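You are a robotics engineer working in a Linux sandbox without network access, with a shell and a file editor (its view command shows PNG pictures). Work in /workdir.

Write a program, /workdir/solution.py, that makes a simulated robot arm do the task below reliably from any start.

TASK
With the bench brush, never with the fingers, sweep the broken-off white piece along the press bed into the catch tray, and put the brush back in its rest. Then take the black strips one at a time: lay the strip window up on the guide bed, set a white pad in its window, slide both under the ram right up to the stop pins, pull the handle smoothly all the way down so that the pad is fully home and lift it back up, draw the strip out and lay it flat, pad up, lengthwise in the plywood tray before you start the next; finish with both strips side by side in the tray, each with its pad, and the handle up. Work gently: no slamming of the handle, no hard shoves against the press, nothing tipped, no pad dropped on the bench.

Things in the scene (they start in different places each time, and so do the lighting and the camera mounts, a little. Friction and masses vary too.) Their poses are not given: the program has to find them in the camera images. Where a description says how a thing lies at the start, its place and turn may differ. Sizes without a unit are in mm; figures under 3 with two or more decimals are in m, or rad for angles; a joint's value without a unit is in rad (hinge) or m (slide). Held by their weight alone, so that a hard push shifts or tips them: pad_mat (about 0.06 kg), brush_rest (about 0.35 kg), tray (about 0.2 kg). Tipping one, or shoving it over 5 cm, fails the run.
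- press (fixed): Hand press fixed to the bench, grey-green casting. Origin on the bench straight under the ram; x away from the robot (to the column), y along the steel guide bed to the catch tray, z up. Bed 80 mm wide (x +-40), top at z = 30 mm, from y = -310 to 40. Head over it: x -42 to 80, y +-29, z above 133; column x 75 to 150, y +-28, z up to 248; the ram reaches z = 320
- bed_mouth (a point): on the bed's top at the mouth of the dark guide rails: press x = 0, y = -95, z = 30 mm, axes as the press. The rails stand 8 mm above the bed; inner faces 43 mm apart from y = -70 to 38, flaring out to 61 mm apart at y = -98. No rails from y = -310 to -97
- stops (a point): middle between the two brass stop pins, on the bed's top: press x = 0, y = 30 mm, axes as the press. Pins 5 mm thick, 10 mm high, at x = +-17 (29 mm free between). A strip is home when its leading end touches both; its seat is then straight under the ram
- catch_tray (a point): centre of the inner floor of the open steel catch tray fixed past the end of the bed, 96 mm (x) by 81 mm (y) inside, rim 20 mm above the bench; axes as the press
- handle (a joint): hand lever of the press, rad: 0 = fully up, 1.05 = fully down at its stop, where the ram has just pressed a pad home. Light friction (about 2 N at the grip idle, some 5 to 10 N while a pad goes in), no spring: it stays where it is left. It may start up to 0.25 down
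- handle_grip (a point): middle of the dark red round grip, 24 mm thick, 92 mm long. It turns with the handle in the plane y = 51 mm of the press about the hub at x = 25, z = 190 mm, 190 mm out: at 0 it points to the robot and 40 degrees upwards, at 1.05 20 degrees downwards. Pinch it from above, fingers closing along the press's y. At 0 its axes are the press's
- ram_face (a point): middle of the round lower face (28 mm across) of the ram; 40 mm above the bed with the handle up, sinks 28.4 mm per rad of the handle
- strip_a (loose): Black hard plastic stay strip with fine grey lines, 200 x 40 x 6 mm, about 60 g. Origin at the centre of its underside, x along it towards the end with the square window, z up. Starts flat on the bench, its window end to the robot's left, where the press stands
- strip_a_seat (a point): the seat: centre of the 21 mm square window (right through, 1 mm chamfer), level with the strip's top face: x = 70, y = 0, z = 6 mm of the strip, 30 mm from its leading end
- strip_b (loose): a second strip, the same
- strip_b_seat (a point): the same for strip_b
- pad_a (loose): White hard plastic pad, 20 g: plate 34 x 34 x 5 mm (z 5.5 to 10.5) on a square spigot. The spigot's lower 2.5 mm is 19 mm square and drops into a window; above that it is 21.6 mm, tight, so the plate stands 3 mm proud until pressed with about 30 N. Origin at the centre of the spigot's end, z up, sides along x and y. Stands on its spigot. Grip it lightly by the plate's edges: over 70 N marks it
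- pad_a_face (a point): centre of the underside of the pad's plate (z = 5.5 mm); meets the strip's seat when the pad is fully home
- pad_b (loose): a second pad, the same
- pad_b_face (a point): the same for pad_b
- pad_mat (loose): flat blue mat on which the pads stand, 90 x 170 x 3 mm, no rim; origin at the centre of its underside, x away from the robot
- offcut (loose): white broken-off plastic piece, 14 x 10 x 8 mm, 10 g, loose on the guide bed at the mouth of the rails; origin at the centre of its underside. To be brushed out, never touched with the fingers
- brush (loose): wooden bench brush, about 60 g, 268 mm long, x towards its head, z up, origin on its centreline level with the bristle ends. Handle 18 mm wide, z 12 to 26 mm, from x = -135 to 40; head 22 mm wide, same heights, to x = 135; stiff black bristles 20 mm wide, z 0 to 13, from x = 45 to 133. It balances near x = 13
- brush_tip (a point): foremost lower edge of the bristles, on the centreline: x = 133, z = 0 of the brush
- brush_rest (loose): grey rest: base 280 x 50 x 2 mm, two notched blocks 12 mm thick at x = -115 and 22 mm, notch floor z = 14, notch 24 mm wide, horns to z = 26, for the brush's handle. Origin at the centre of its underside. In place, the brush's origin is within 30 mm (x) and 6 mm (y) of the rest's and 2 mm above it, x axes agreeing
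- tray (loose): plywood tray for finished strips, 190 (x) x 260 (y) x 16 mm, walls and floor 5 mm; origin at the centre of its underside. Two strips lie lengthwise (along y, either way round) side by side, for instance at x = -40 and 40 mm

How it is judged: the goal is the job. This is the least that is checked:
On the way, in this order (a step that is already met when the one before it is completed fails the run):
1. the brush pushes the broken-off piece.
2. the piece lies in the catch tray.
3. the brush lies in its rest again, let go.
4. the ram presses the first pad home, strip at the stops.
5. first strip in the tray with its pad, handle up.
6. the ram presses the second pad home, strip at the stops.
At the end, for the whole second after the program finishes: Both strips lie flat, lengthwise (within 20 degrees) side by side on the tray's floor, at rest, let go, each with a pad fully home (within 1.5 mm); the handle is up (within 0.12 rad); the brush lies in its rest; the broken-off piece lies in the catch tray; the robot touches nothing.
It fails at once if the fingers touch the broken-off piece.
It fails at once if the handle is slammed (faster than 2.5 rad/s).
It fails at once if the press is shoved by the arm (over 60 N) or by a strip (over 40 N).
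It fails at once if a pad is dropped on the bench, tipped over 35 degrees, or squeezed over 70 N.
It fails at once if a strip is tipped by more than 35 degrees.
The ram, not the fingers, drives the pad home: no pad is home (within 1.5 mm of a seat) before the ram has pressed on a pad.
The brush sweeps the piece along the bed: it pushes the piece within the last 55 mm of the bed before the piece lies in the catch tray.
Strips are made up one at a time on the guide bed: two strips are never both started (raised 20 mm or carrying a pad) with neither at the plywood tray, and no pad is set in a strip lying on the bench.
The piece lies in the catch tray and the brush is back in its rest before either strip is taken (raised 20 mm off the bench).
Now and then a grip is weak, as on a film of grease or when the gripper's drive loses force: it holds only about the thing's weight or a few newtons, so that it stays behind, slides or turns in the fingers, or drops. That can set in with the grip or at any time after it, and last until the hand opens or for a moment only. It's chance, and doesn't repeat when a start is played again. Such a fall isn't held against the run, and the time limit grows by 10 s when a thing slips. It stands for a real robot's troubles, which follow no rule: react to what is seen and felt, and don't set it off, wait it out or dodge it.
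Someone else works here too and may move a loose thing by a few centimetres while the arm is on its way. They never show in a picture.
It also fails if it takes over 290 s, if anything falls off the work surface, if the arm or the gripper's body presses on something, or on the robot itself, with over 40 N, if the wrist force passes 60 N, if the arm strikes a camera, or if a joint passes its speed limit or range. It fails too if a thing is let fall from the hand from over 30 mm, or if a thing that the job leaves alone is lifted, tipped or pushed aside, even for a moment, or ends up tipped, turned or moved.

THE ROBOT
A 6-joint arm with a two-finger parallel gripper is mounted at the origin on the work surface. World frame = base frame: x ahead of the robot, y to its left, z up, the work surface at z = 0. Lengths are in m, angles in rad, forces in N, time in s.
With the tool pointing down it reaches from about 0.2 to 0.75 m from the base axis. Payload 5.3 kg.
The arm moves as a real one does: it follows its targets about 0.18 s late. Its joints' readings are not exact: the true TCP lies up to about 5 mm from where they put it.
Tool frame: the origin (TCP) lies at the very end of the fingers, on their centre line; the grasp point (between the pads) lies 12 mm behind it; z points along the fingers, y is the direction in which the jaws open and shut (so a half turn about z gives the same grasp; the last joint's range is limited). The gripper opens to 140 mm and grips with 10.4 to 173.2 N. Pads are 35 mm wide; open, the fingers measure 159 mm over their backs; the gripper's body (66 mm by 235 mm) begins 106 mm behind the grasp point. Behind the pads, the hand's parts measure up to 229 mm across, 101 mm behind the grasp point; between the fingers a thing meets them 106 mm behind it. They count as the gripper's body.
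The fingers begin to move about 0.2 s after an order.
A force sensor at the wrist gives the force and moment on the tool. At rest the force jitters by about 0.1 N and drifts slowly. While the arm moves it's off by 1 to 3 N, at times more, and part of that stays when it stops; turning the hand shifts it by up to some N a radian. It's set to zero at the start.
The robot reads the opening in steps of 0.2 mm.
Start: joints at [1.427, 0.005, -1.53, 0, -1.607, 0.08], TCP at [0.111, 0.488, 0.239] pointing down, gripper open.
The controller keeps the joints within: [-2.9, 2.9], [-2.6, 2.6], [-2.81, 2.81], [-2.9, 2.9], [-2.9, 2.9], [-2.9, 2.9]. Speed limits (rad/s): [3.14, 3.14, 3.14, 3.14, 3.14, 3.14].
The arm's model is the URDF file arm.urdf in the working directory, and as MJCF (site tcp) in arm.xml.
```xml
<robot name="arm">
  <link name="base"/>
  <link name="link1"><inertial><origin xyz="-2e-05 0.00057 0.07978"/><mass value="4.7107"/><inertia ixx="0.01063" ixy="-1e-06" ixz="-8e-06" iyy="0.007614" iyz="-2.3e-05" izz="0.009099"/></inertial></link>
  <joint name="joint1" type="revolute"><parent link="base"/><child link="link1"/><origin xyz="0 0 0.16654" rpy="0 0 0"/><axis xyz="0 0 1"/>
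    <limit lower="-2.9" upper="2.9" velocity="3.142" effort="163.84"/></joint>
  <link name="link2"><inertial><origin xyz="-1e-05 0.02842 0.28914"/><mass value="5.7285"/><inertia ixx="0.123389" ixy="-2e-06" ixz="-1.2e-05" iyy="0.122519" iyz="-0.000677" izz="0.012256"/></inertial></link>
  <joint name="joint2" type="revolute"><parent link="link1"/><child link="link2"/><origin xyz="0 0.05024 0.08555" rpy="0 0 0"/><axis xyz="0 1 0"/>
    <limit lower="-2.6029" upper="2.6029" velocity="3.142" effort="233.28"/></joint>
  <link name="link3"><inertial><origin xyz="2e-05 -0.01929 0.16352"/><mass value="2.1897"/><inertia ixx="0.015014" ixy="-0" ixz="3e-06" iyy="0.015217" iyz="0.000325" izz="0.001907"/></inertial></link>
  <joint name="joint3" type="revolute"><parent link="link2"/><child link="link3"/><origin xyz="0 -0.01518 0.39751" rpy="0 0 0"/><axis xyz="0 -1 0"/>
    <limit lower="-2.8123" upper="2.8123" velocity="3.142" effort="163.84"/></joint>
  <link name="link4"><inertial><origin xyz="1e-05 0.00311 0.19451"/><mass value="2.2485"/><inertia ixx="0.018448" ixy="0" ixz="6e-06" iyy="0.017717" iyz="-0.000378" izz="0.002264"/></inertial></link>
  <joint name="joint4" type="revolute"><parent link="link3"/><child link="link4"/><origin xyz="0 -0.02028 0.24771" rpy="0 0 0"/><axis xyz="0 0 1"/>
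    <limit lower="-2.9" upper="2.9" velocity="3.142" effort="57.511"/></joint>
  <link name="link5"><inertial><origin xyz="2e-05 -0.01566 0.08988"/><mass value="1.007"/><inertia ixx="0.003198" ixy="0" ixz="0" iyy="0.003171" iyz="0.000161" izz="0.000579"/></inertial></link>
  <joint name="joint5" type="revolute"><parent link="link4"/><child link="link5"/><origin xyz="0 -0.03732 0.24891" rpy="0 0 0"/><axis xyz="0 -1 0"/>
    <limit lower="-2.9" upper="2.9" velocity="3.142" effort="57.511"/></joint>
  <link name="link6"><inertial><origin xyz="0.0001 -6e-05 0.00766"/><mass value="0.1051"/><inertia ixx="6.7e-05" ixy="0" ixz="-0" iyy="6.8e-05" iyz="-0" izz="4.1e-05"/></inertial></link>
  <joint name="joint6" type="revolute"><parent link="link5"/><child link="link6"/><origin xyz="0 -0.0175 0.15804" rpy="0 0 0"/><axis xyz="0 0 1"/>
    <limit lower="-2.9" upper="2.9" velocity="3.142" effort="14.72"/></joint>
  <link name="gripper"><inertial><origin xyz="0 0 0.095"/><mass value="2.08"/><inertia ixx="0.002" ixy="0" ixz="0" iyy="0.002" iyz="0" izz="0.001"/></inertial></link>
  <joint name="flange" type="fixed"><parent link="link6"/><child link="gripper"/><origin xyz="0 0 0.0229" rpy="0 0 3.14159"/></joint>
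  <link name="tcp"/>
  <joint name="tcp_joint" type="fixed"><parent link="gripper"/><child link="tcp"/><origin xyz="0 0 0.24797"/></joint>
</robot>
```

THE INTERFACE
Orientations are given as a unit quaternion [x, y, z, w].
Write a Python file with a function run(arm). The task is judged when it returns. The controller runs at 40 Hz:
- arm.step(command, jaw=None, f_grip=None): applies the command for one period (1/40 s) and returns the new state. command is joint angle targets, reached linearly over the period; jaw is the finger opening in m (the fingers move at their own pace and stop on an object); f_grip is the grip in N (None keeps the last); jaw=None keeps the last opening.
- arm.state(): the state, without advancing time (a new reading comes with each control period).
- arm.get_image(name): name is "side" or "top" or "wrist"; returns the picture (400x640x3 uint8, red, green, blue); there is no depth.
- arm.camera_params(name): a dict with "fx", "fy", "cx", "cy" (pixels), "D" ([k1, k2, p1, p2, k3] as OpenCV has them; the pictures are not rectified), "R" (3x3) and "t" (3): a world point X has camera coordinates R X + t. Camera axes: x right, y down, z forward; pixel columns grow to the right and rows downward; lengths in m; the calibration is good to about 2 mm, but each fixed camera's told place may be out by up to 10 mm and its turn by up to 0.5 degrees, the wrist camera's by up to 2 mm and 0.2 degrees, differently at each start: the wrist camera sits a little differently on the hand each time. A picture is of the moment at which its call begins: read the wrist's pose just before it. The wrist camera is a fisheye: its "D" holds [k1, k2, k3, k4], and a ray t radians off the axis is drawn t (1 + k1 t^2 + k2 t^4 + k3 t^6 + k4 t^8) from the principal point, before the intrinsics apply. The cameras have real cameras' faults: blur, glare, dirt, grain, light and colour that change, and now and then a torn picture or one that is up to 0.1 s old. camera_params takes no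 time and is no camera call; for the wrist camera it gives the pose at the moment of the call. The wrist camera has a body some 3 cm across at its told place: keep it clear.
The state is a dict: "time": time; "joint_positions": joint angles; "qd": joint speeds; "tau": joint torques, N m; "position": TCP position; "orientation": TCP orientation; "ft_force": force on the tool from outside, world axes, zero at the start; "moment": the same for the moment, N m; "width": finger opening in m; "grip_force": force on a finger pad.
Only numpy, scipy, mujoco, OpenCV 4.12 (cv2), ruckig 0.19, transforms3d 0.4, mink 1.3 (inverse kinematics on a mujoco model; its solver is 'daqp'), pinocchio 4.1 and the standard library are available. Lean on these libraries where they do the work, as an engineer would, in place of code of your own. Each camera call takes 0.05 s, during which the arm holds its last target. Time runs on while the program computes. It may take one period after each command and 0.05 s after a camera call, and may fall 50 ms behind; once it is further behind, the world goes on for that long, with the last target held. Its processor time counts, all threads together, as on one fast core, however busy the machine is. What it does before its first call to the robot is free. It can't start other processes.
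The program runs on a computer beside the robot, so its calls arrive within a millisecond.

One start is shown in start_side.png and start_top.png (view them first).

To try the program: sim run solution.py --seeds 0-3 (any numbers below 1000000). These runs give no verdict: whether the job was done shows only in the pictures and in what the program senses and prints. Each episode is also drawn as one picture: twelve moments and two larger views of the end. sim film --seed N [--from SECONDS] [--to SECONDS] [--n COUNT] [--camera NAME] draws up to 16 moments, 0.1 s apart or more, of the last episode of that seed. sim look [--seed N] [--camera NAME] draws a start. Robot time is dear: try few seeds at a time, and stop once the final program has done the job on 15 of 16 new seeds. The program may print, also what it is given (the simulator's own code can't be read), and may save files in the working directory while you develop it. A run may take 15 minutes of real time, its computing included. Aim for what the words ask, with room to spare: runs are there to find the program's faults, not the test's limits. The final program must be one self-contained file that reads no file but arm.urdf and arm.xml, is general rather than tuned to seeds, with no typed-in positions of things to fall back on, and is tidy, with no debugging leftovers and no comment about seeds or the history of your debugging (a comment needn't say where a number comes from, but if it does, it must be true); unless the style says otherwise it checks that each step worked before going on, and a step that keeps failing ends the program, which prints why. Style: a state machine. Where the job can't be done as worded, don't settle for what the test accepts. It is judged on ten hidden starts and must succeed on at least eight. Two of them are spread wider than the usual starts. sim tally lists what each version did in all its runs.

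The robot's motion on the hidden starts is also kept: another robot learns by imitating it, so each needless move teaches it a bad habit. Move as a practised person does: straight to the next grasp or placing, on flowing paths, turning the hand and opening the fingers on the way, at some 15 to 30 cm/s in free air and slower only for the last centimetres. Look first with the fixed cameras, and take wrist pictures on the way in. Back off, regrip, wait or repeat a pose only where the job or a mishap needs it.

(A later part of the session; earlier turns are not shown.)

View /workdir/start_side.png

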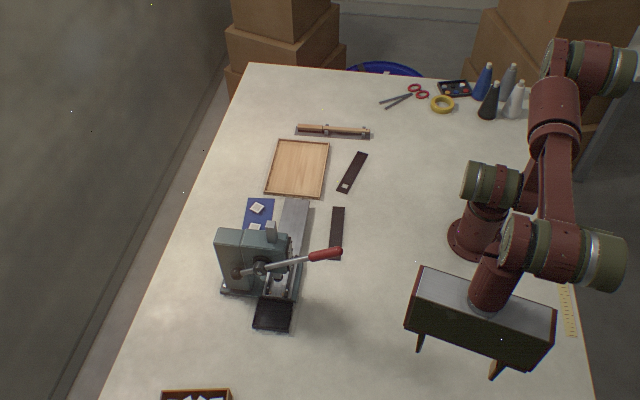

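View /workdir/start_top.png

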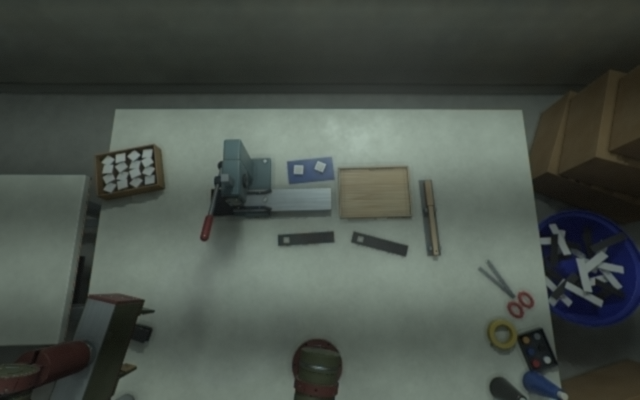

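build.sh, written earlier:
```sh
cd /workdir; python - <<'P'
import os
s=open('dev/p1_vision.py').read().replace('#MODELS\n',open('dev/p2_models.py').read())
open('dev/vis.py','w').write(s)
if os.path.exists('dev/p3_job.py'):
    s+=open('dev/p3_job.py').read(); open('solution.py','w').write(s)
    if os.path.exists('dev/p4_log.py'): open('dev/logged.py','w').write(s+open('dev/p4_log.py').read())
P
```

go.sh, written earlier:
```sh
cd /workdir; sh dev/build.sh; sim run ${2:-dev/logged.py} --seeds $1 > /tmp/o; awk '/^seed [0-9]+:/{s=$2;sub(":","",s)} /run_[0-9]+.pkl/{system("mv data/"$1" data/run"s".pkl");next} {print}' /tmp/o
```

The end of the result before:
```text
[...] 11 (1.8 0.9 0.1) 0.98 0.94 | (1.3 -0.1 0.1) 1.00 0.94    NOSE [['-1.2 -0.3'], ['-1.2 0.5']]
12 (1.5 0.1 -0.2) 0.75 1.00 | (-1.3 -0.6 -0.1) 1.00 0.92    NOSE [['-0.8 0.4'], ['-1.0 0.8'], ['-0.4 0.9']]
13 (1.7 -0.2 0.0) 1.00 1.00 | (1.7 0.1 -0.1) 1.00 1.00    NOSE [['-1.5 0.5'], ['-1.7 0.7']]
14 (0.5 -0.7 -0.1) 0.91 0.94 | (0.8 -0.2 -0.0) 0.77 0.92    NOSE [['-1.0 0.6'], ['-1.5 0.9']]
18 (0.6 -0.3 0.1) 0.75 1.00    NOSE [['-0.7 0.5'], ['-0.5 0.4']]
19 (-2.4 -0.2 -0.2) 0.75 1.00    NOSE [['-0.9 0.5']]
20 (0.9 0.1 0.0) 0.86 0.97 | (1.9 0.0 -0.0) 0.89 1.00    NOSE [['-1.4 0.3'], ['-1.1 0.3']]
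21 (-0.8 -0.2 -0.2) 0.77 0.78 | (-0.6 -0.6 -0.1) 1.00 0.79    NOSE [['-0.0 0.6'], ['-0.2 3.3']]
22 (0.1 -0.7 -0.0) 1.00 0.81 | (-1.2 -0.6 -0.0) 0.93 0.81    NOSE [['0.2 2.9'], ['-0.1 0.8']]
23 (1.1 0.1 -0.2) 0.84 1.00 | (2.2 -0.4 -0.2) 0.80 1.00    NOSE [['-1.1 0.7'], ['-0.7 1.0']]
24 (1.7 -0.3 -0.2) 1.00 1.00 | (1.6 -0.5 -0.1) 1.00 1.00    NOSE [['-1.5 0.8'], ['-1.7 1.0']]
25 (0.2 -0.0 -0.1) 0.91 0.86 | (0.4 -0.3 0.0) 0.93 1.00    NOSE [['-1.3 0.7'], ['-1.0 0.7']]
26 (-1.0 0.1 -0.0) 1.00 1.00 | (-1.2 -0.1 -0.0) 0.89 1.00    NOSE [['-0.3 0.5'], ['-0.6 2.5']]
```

```bash
cd /workdir && cat > /tmp/e.py <<'EOF'
import sys;sys.path.insert(0,'/workdir/dev');from ed import edit
edit('p3_job.py',
"MAX_TRIES = 4","MAX_TRIES = 5",
"        self.pad_gauged = False     # whether it is known how high the held pad sits in the fingers\n",
"        self.pad_height = None      # how high the held pad sits in the fingers is assumed, unknown or gauged\n",
"        self.pad_gauged = not self.astray\n",'        self.pad_height = "unknown" if self.astray else "assumed"\n',
"""            self.astray = False
        return self.bring_pad
""","""            self.astray = False
            if gap(pad.pose, self.strip.pose @ PAD_SEATED) < 0.04:      # the mishap may have shifted the strip
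                return self.find_strip_again
        return self.bring_pad
""",
"return self.set_pad if self.pad_gauged else self.gauge_pad",'return self.gauge_pad if self.pad_height == "unknown" else self.set_pad',
"            if abs(high - SPIGOT_DROP) > 0.7 * MM:",'            if self.pad_height == "assumed" and abs(high - SPIGOT_DROP) > 0.7 * MM:',
"""        else:
            raise Redo("the pad does not go""","""        else:
            self.pad_height = "unknown"
            raise Redo("the pad does not go""",
"        self.pad_gauged = True\n",'        self.pad_height = "gauged"\n',
"""        robot.go(raised(robot.goal_frame, 0.010), NEAR)

        def observe""","""        robot.go(raised(robot.goal_frame, 0.012), NEAR)
        robot.finish(3 * MM)

        def observe""",
"            blend = 0.024\n","            blend = min(0.024, 0.55 * (height - now[2, 3]))\n",
("            if robot.held_width is not None:\n                robot.grip_force = 11","            self.held = None\n        robot.release(thing"),
"""            if robot.held_width is not None:
                robot.grip_force = 11
                if robot.forces[-1][2] < 3.5:       # it does not rest on anything yet
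                    drop = max(thing.pose[2, 3] - self.settle(thing, thing.pose)[2, 3], 0)
                    robot.feel(DOWN, drop + 0.012, 0.015, 4)
                robot.go(raised(robot.goal_frame, 1.2 * MM), NEAR)      # lest the opening fingers drag anything
                robot.finish()
""")
EOF
python /tmp/e.py; grep -n pad_gauged dev/*.py | grep -v logged; sh dev/go.sh 26,27,28,29; python dev/sum.py 26 27 28 29
```

```text
dev/dropper.py:728:        self.pad_gauged = False     # whether it is known how high the held pad sits in the fingers
dev/dropper.py:1281:        self.pad_gauged = not self.astray
dev/dropper.py:1302:        return self.set_pad if self.pad_gauged else self.gauge_pad
dev/dropper.py:1339:        self.pad_gauged = True
seed 26: ran (76.06 s, 0.46 s of it while the program computed)
  peaks (forces smoothed over 0.04 s; joint_speed as a share of its limit): {'wrist_N': 22.46, 'joint_speed': 0.48}
  printed:
    74.5 Done: the bed is swept and both strips lie in the tray with their pads pressed home.
seed 27: ran (76.88 s, 0.43 s of it while the program computed)
  peaks (forces smoothed over 0.04 s; joint_speed as a share of its limit): {'wrist_N': 24.09, 'joint_speed': 0.48}; upsets: ['strip_a was moved 32 mm at 1.9 s']
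  printed:
    75.4 Done: the bed is swept and both strips lie in the tray with their pads pressed home.
seed 28: ran (81.05 s, 0.47 s of it while the program computed)
  peaks (forces smoothed over 0.04 s; joint_speed as a share of its limit): {'wrist_N': 22.23, 'joint_speed': 0.48}
  printed:
    6.2 sweep: it slipped from the fingers; trying again.
    79.5 Done: the bed is swept and both strips lie in the tray with their pads pressed home.
seed 29: ran (82.97 s, 0.57 s of it while the program computed)
  peaks (forces smoothed over 0.04 s; joint_speed as a share of its limit): {'wrist_N': 24.02, 'joint_speed': 0.48}
  printed:
    31.0 slide_in: the strip was not felt to reach the stops; trying again.
    73.6 stow: it slipped from the fingers; trying again.
    81.4 Done: the bed is swept and both strips lie in the tray with their pads pressed home.
seed 26 drawn, picture: /workdir/pics/film_68_26.png
seed 27 drawn, picture: /workdir/pics/film_68_27.png
seed 28 drawn, picture: /workdir/pics/film_68_28.png
seed 29 drawn, picture: /workdir/pics/film_68_29.png
4 run
--26: 75s views 50 fix -1.3 0.2 0.0 floor -1.85 -1.81 | high 0.04 -0.17 -0.52 -0.09 -0.01 -0.43 -0.09 0.01
    home 0.0 -70.1 30.8 -0.2 -70.3 30.9 | handle -0.004 0.008 0.009 0.011 | swing True 1.006 dy -2.7 False 0.007 dy -2.7 True 0.991 dy 0.0 False -0.012 dy 0.0
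    piece [  3. -71.] [  2. -71.] spots 0.54 NONE  pressfail 
    F return_brush 10 take_strip 12 take_handle 26 pull_handle 18 lift_handle 26
    weak ['63.0:take_handle:9']
--27: 75s views 53 fix 0.6 -1.8 -1.0 floor -1.82 -1.80 | high -0.05 -0.17 -0.50 -0.09 -0.07 -0.58 -0.10 -0.03
    home -0.1 -70.1 30.9 -0.1 -70.1 30.9 | handle 0.235 0.003 0.004 0.016 | swing True 1.010 dy 0.0 False 0.012 dy 0.0 True 1.005 dy 0.0 False 0.007 dy 0.0
    piece [  4. -63.] [  4. -63.] spots 0.22 NONE  pressfail 
    F return_brush 11 take_strip 16 pull_handle 20 lift_handle 26
--28: 80s views 60 fix 1.4 0.4 -1.4 floor -1.84 -1.80 | high 0.16 -0.17 -0.61 -0.08 -0.02 -0.42 -0.10 -0.10
    home -0.1 -70.0 31.0 -0.1 -70.2 30.9 | handle 0.225 0.010 0.012 0.014 | swing True 1.002 dy 0.0 False 0.002 dy 0.0 True 1.008 dy 0.0 False 0.011 dy 0.0
    piece [ -3. -79.] [ -3. -79.] spots 0.47 NONE  pressfail 
    F return_brush 9 take_strip 13 take_handle 9 pull_handle 19 lift_handle 24 stow 15
    weak ['6.0:sweep:7']
--29: 81s views 58 fix -0.7 -0.7 0.4 floor -1.83 -1.79 | high 0.00 -0.17 -0.47 -0.07 -0.04 -0.44 -0.16 -0.04
    home -0.1 -65.4 31.0 -0.8 -69.4 32.0 -0.1 -70.2 30.9 | handle 0.133 0.021 0.021 0.021 | swing True 0.994 dy 0.0 False -0.012 dy 0.0 True 0.991 dy 0.0 False -0.015 dy 0.0
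    piece [ -3. -90.] [ -3. -99.] spots 0.44 NONE TRAY pressfail 
    F return_brush 12 take_strip 13 pull_handle 19 lift_handle 28 stow 10
    weak ['73.1:stow:5']
```

```bash
cd /workdir && python dev/log.py 26 | grep -B1 gripy; cat > /tmp/e.py <<'EOF'
import sys;sys.path.insert(0,'/workdir/dev');from ed import edit
edit('p3_job.py',
"""            if offset is not None and abs(offset) > 2.5 * MM:      # for less, the press's pose is the better guide
                self.lever = self.lever @ frame(y=offset)
""","""            if offset is not None:      # within a few mm the press's pose is the better guide
                self.lever = self.press.pose @ frame(y=offset if abs(offset) > 2.5 * MM else 0.0)
""",
'handle_frame(self.lever, self.handle_angle), xs, ys)','handle_frame(self.press.pose, self.handle_angle), xs, ys)')
EOF
python /tmp/e.py; sh dev/build.sh; awk 'length>120{print FNR}' solution.py; python dev/log.py 29 | awk '$1>71'
```

View /workdir/pics/film_68_29.png

```text
 32.65   view 28 ()
 32.65     gripy -2.7
 32.75   view 29 ()
 32.75     gripy 1.5
--
 61.98   view 44 ()
 61.98     gripy -2.3
 72.07   view 51 ()
 72.07     find PADDED_STRIP ('(559.6 216.6 28.2 y89.18 p-0.00)', 's0.85 v0.36 sc0.14')
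 72.57     feel False (557.4 138.1 29.3 y88.69 p-0.02) err [-0.5  0.3]
 72.94     held (74.4 0.0 -0.8 y0.00 p0.05) w 39.4
 72.94 == stow
 73.57 ** stow: it slipped from the fingers; trying again.
 73.57 == recover
 75.29   view 52 ()
 75.29     find TRAY NONE ['0.93/0.12', '0.93/0.12', '0.93/0.12', '0.93/0.12']
 75.29     find MAT ('(667.6 54.1 -1.8 y2.51 p-0.00)', 's1.00 v0.89 sc0.55')
 75.29     find PADDED_STRIP ('(559.7 205.5 28.2 y88.30 p-0.00)', 's0.92 v0.45 sc0.18')
 75.29     find PADDED_STRIP ('(559.7 205.5 28.2 y88.31 p-0.00)', 's0.92 v0.45 sc0.16')
 75.29     find PADDED_STRIP ('(558.4 165.4 28.2 y88.26 p-0.00)', 's0.64 v0.83 sc0.25')
 75.29 == take_strip
 76.25   view 53 ()
 76.25     find PADDED_STRIP ('(558.8 209.1 28.2 y88.27 p-0.00)', 's1.00 v0.42 sc0.15')
 76.75     feel False (556.2 134.0 29.4 y88.31 p0.06) err [-0.3 -0.1]
 77.12     held (75.3 0.0 -0.9 y0.00 p-0.01) w 39.4
 77.12 == stow
 78.38   view 54 ()
 78.38     grip None (75.2 0.0 -0.9 y0.00 p-0.01) [('(-0.2 0.3 -0.0 y-0.00 p0.08)', '0.78'), ('(0.3 -0.7 -0.0 y-0.00 p5.28)', '0.64'), ('(0.8 -0.3 -0.2 y0.00 p12.95)', '0.47'), ('(-0.9 0.4 -0.1 y-0.00 p-6.67)', '0.42'), ('(-0.2 0.3 -0.0 y-0.00 p0.08)', '0.78')]
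 78.90   view 55 ()
 78.90     grip None (75.0 0.0 -0.9 y0.00 p-0.01) [('(-0.2 0.3 -0.0 y0.00 p0.15)', '0.87')]
 79.45   view 56 ()
 79.45     grip None (75.0 0.0 -0.9 y0.00 p-0.01) [('(0.0 0.3 0.0 y-0.00 p0.42)', '0.76'), ('(0.7 0.3 -0.1 y-0.00 p6.74)', '0.55'), ('(0.9 0.3 -0.2 y0.00 p13.97)', '0.55'), ('(-0.6 0.3 -0.1 y0.00 p-6.88)', '0.68'), ('(4.2 0.3 0.0 y-0.00 p0.61)', '0.77')]
 79.45     find TRAY ('(614.5 -220.5 -1.8 y-2.24 p0.00)', 's0.92 v0.75 sc0.44')
 80.22     feel True (572.6 -294.2 4.1 y87.76 p0.04) err [ 0.  -0.3]
 80.22     high -0.04
 80.50   view 57 ()
 80.50     find PADDED_STRIP ('(574.7 -220.4 3.2 y87.84 p-0.00)', 's0.90 v1.00 sc0.41')
 80.50 == next_strip
 81.42 ** Done: the bed is swept and both strips lie in the tray with their pads pressed home.
```

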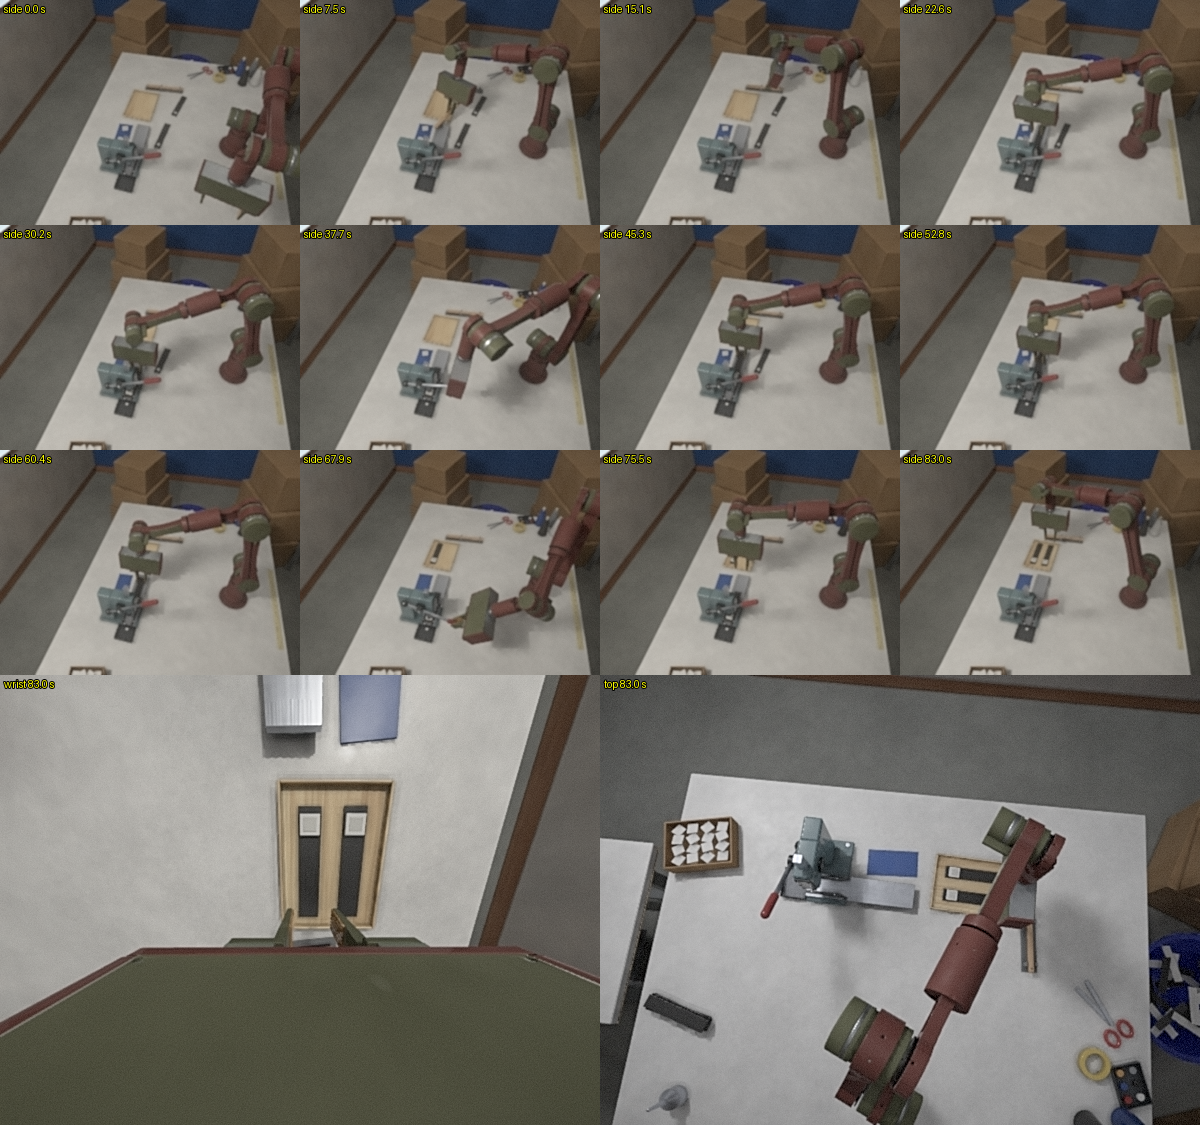

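```bash
cd /workdir && cat > /tmp/e.py <<'EOF'
import sys;sys.path.insert(0,'/workdir/dev');from ed import edit
edit('p3_job.py',"if abs(offset) > 2.5 * MM else 0.0","if abs(offset) > 4 * MM else 0.0",
"key=lambda fit: fit.support * fit.seen).pose","key=lambda fit: fit.support ** 3 * fit.seen).pose")
EOF
python /tmp/e.py; sh dev/build.sh; grep -n -i 'seed\|debug\|TODO\|open(' solution.py; md5sum solution.py; sim run solution.py --seeds 100-103
```

```text
72bdd59b3c1053fc497610fb865f5a59  solution.py
seed 100: ran (78.07 s, 0.29 s of it while the program computed)
  peaks (forces smoothed over 0.04 s; joint_speed as a share of its limit): {'wrist_N': 23.84, 'joint_speed': 0.48}
  printed:
    Done: the bed is swept and both strips lie in the tray with their pads pressed home.
seed 101: ran (76.33 s, 0.36 s of it while the program computed)
  peaks (forces smoothed over 0.04 s; joint_speed as a share of its limit): {'wrist_N': 25.53, 'joint_speed': 0.48}
  printed:
    Done: the bed is swept and both strips lie in the tray with their pads pressed home.
seed 102: ran (78.36 s, 0.26 s of it while the program computed)
  peaks (forces smoothed over 0.04 s; joint_speed as a share of its limit): {'wrist_N': 23.57, 'joint_speed': 0.48}; upsets: ['strip_a was moved 26 mm at 2.4 s']
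  printed:
    Done: the bed is swept and both strips lie in the tray with their pads pressed home.
seed 103: ran (75.67 s, 0.29 s of it while the program computed)
  peaks (forces smoothed over 0.04 s; joint_speed as a share of its limit): {'wrist_N': 23.17, 'joint_speed': 0.48}; upsets: ['strip_a was moved 18 mm at 2.4 s']
  printed:
    Done: the bed is swept and both strips lie in the tray with their pads pressed home.
seed 100 drawn, picture: /workdir/pics/film_72_100.png
seed 101 drawn, picture: /workdir/pics/film_72_101.png
seed 102 drawn, picture: /workdir/pics/film_72_102.png
seed 103 drawn, picture: /workdir/pics/film_72_103.png
4 run
```

```bash
cd /workdir && cat > dev/ends.py <<'EOF'
import sys,glob,os,cv2,numpy as np
rows=[]
for s in sys.argv[1:]:
    im=cv2.imread(max(glob.glob(f'/workdir/pics/film_*_{s}.png'),key=os.path.getmtime))
    r=np.hstack([cv2.resize(im[450:675,900:1200][40:220,70:230],(400,450),interpolation=cv2.INTER_CUBIC),cv2.resize(im[675:960,190:440],(394,450),interpolation=cv2.INTER_CUBIC),im[675:,600:]])
    r=(255*np.clip(r/np.percentile(r,99.5),0,1)**.85).astype(np.uint8); cv2.putText(r,s,(5,440),0,1,(0,255,255),2); rows.append(r)
cv2.imwrite('/workdir/pics/a.png',np.vstack(rows))
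EOF
python dev/ends.py 100 101 102 103
```

View /workdir/pics/a.png

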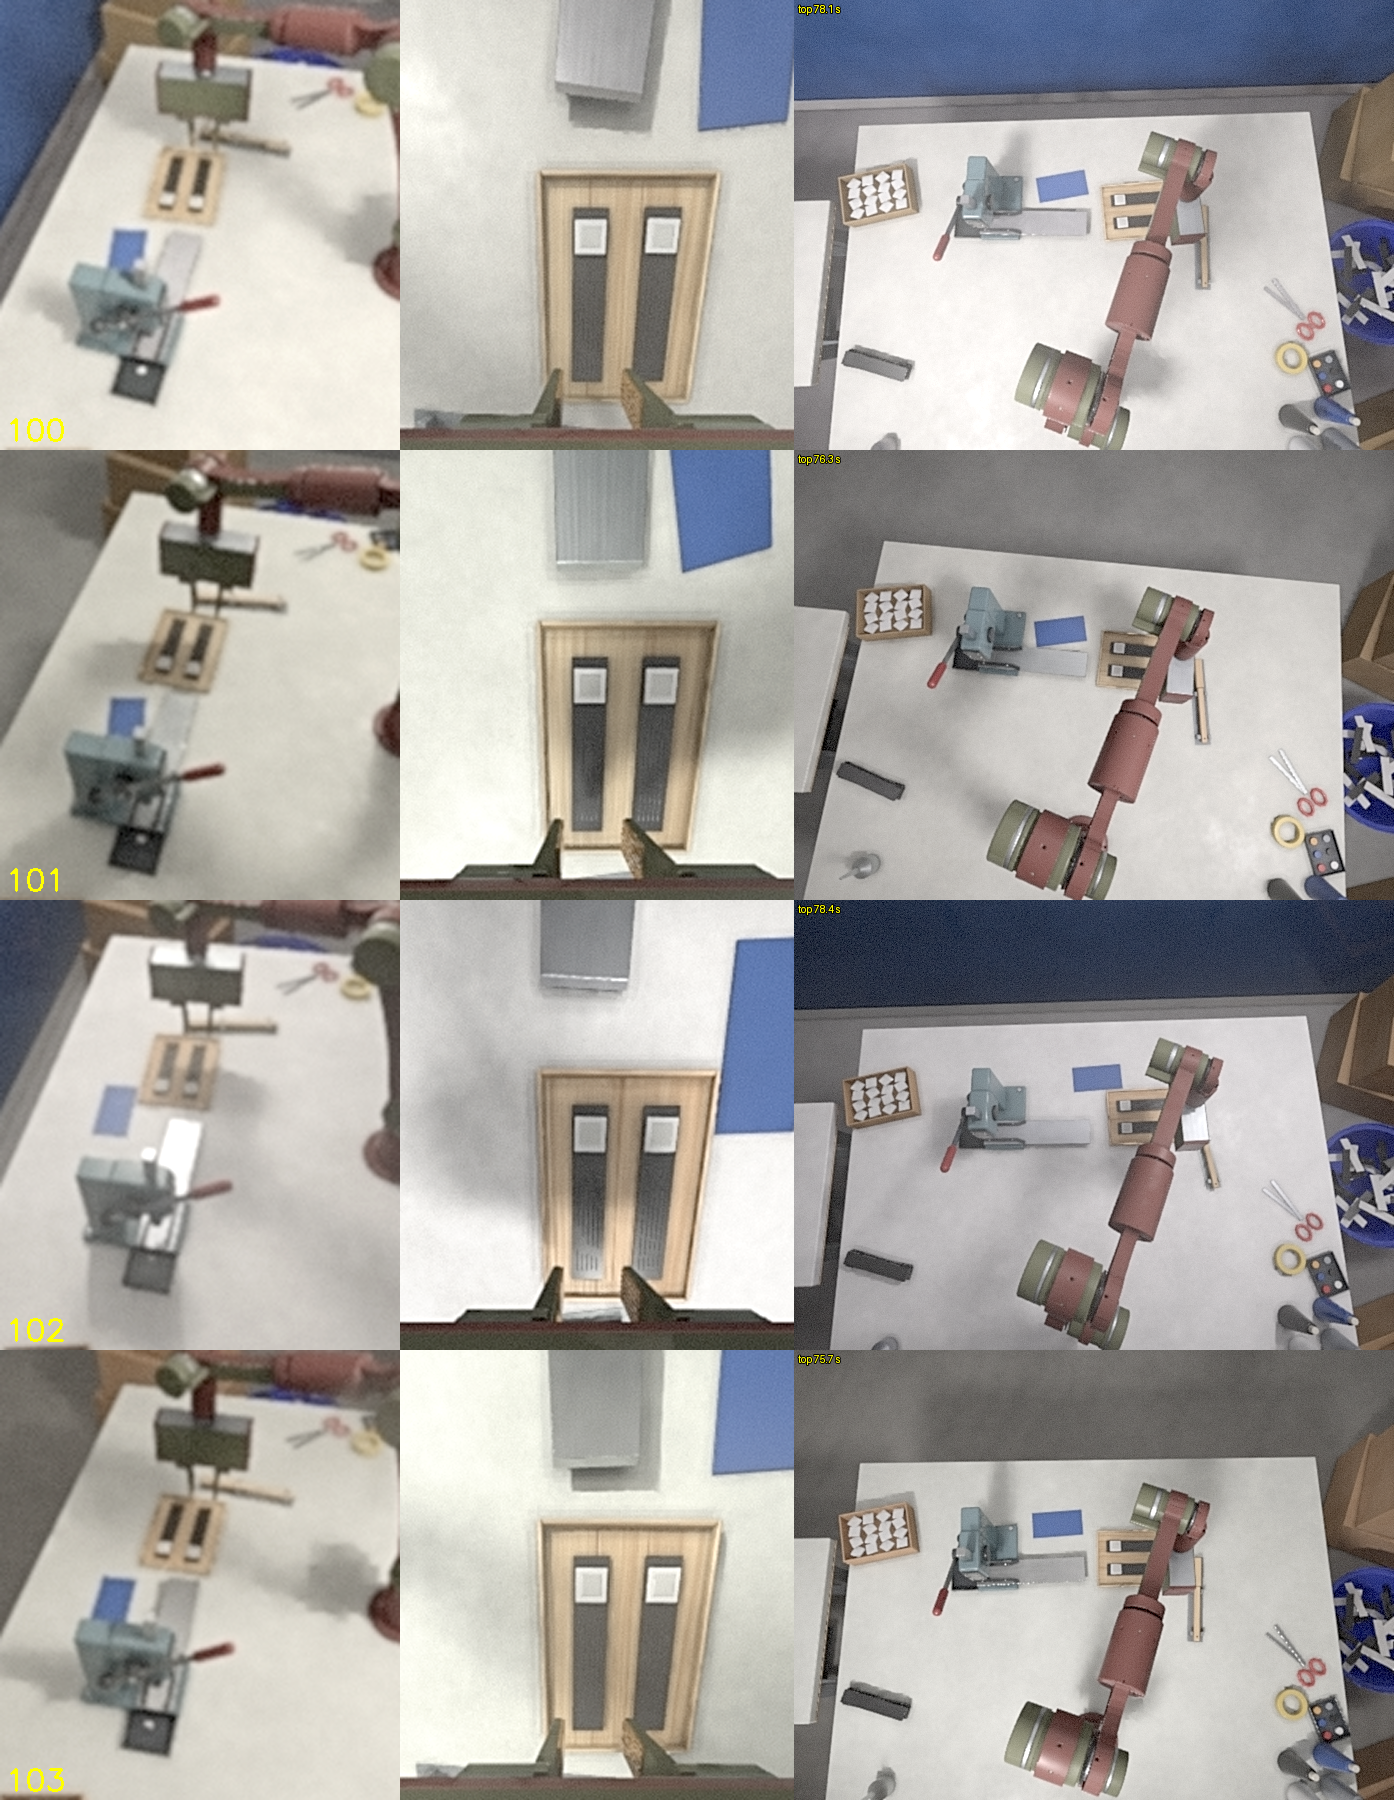

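```bash
cd /workdir && sim run solution.py --seeds 104-107; python dev/ends.py 104 105 106 107
```

View /workdir/pics/a.png

```text
seed 104: ran (79.25 s, 0.28 s of it while the program computed)
  peaks (forces smoothed over 0.04 s; joint_speed as a share of its limit): {'wrist_N': 21.37, 'joint_speed': 0.49}
  printed:
    Done: the bed is swept and both strips lie in the tray with their pads pressed home.
seed 105: ran (86.65 s, 0.25 s of it while the program computed)
  peaks (forces smoothed over 0.04 s; joint_speed as a share of its limit): {'wrist_N': 22.51, 'joint_speed': 0.48}; upsets: ['strip_a was moved 29 mm at 8.3 s']
  printed:
    bring_pad: it slipped from the fingers; trying again.
    Done: the bed is swept and both strips lie in the tray with their pads pressed home.
seed 106: ran (75.17 s, 0.27 s of it while the program computed)
  peaks (forces smoothed over 0.04 s; joint_speed as a share of its limit): {'wrist_N': 22.71, 'joint_speed': 0.48}
  printed:
    Done: the bed is swept and both strips lie in the tray with their pads pressed home.
seed 107: ran (79.11 s, 0.23 s of it while the program computed)
  peaks (forces smoothed over 0.04 s; joint_speed as a share of its limit): {'wrist_N': 23.56, 'joint_speed': 0.49}
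  printed:
    Done: the bed is swept and both strips lie in the tray with their pads pressed home.
seed 104 drawn, picture: /workdir/pics/film_76_104.png
seed 105 drawn, picture: /workdir/pics/film_76_105.png
seed 106 drawn, picture: /workdir/pics/film_76_106.png
seed 107 drawn, picture: /workdir/pics/film_76_107.png
4 run
```

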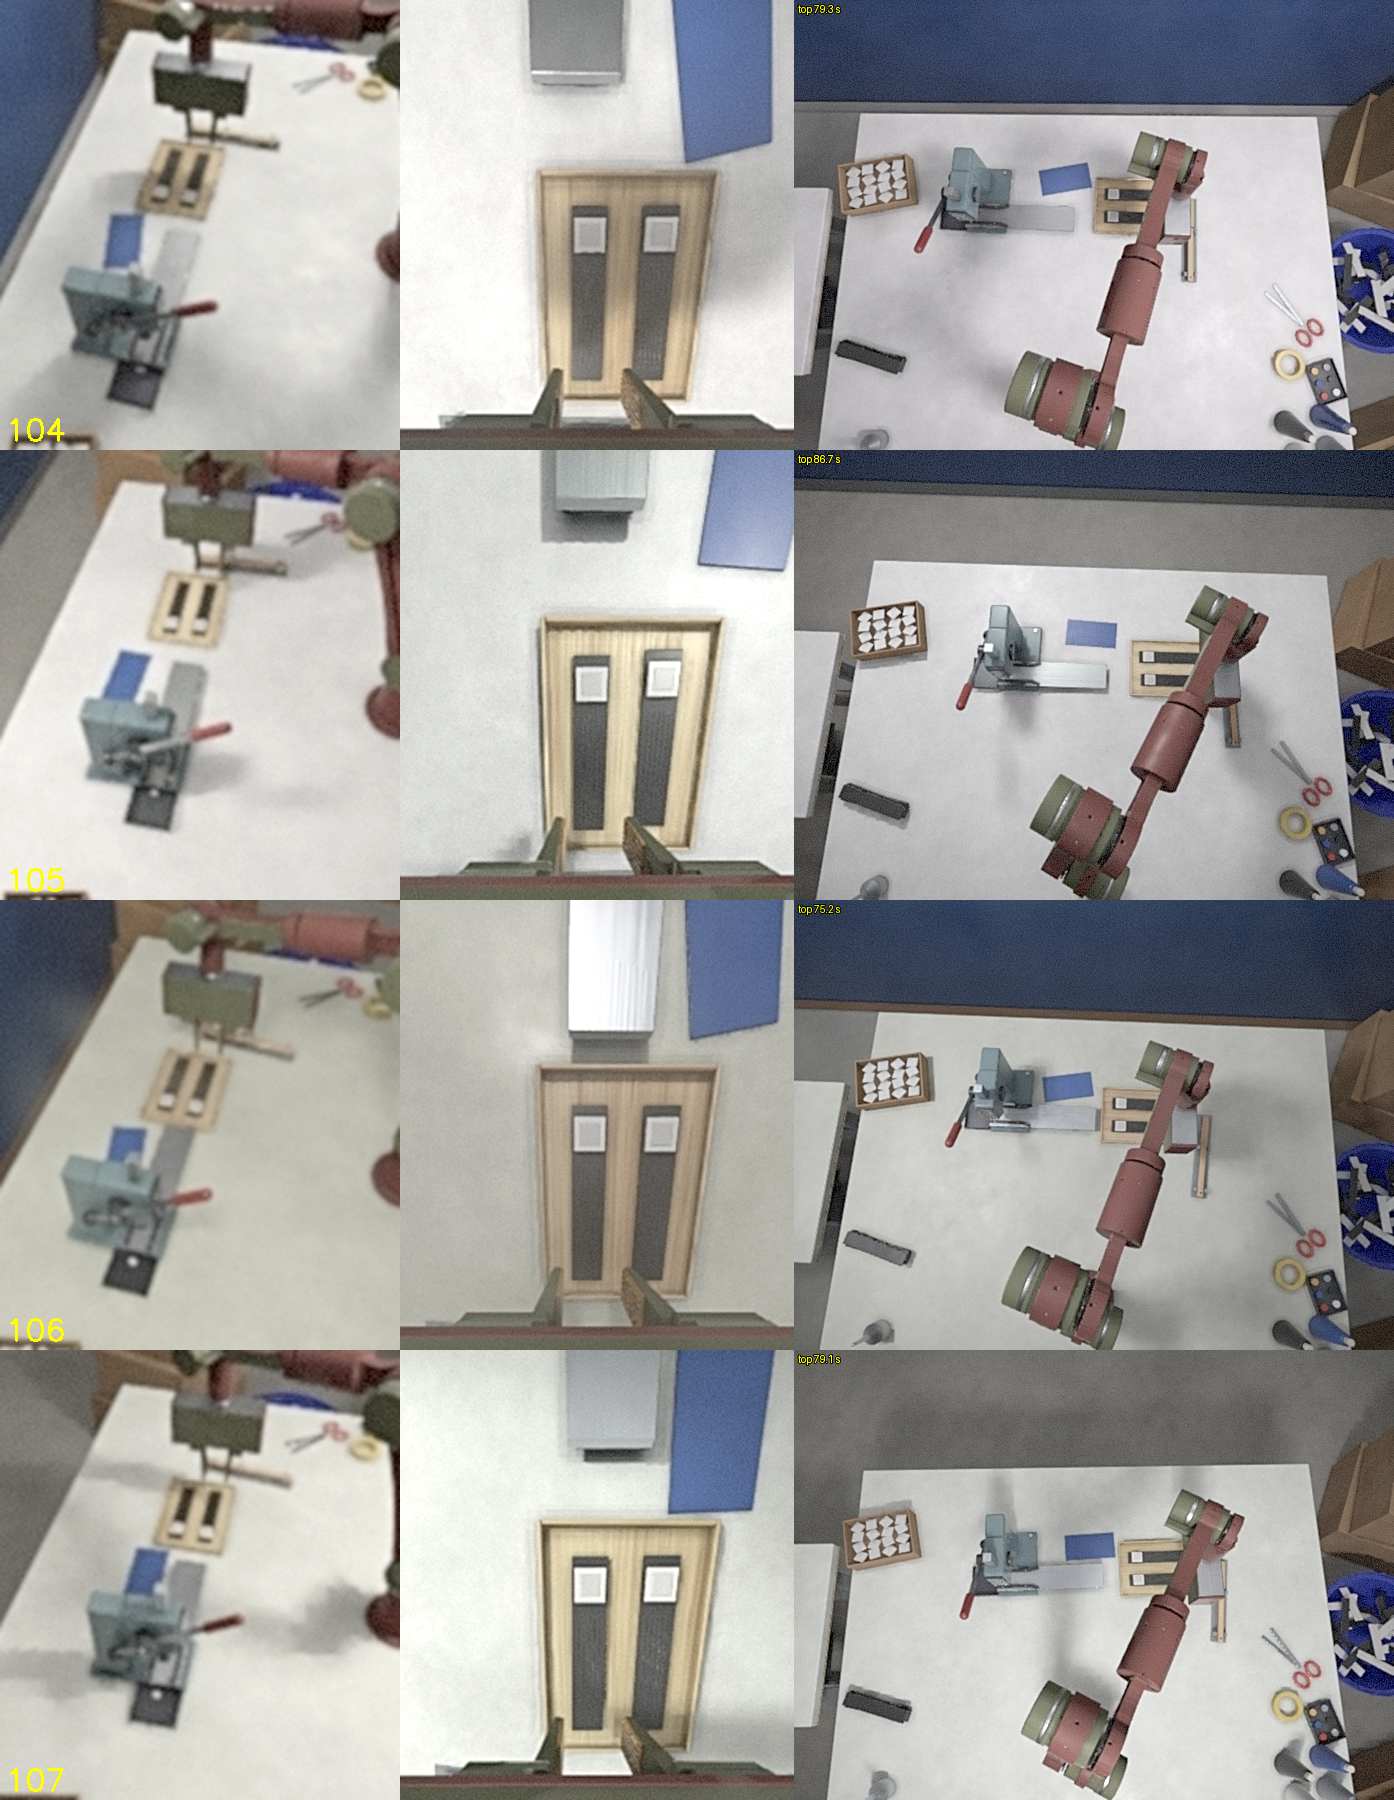

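```bash
cd /workdir && for s in 102 104 105; do sim film --seed $s --from 16 --to 16 --n 1 --camera side; done; python -c "
import cv2,glob,numpy as np
ims=[cv2.imread(sorted(glob.glob(f'pics/part_*_{s}.png'))[-1]) for s in (102,104,105)];print(ims[0].shape)
h,w=ims[0].shape[:2]
cv2.imwrite('pics/b.png',np.hstack([cv2.resize(i[int(h*.6):int(h*.95),int(w*.28):int(w*.55)],(640,600),interpolation=cv2.INTER_CUBIC) for i in ims]))"; sim run solution.py --seeds 108-111; python dev/ends.py 108 109 110 111
```

View /workdir/pics/b.png

View /workdir/pics/a.png

```text
picture: /workdir/pics/part_1_102.png
picture: /workdir/pics/part_2_104.png
picture: /workdir/pics/part_3_105.png
(450, 1200, 3)
seed 108: ran (76.66 s, 0.28 s of it while the program computed)
  peaks (forces smoothed over 0.04 s; joint_speed as a share of its limit): {'wrist_N': 23.29, 'joint_speed': 0.49}; upsets: ['strip_a was moved 27 mm at 2.5 s']
  printed:
    Done: the bed is swept and both strips lie in the tray with their pads pressed home.
seed 109: ran (76.59 s, 0.27 s of it while the program computed)
  peaks (forces smoothed over 0.04 s; joint_speed as a share of its limit): {'wrist_N': 22.39, 'joint_speed': 0.49}
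  printed:
    Done: the bed is swept and both strips lie in the tray with their pads pressed home.
seed 110: ran (77.21 s, 0.26 s of it while the program computed)
  peaks (forces smoothed over 0.04 s; joint_speed as a share of its limit): {'wrist_N': 26.1, 'joint_speed': 0.49}
  printed:
    Done: the bed is swept and both strips lie in the tray with their pads pressed home.
seed 111: ran (76.77 s, 0.24 s of it while the program computed)
  peaks (forces smoothed over 0.04 s; joint_speed as a share of its limit): {'wrist_N': 22.93, 'joint_speed': 0.48}
  printed:
    Done: the bed is swept and both strips lie in the tray with their pads pressed home.
seed 108 drawn, picture: /workdir/pics/film_80_108.png
seed 109 drawn, picture: /workdir/pics/film_80_109.png
seed 110 drawn, picture: /workdir/pics/film_80_110.png
seed 111 drawn, picture: /workdir/pics/film_80_111.png
4 run
```

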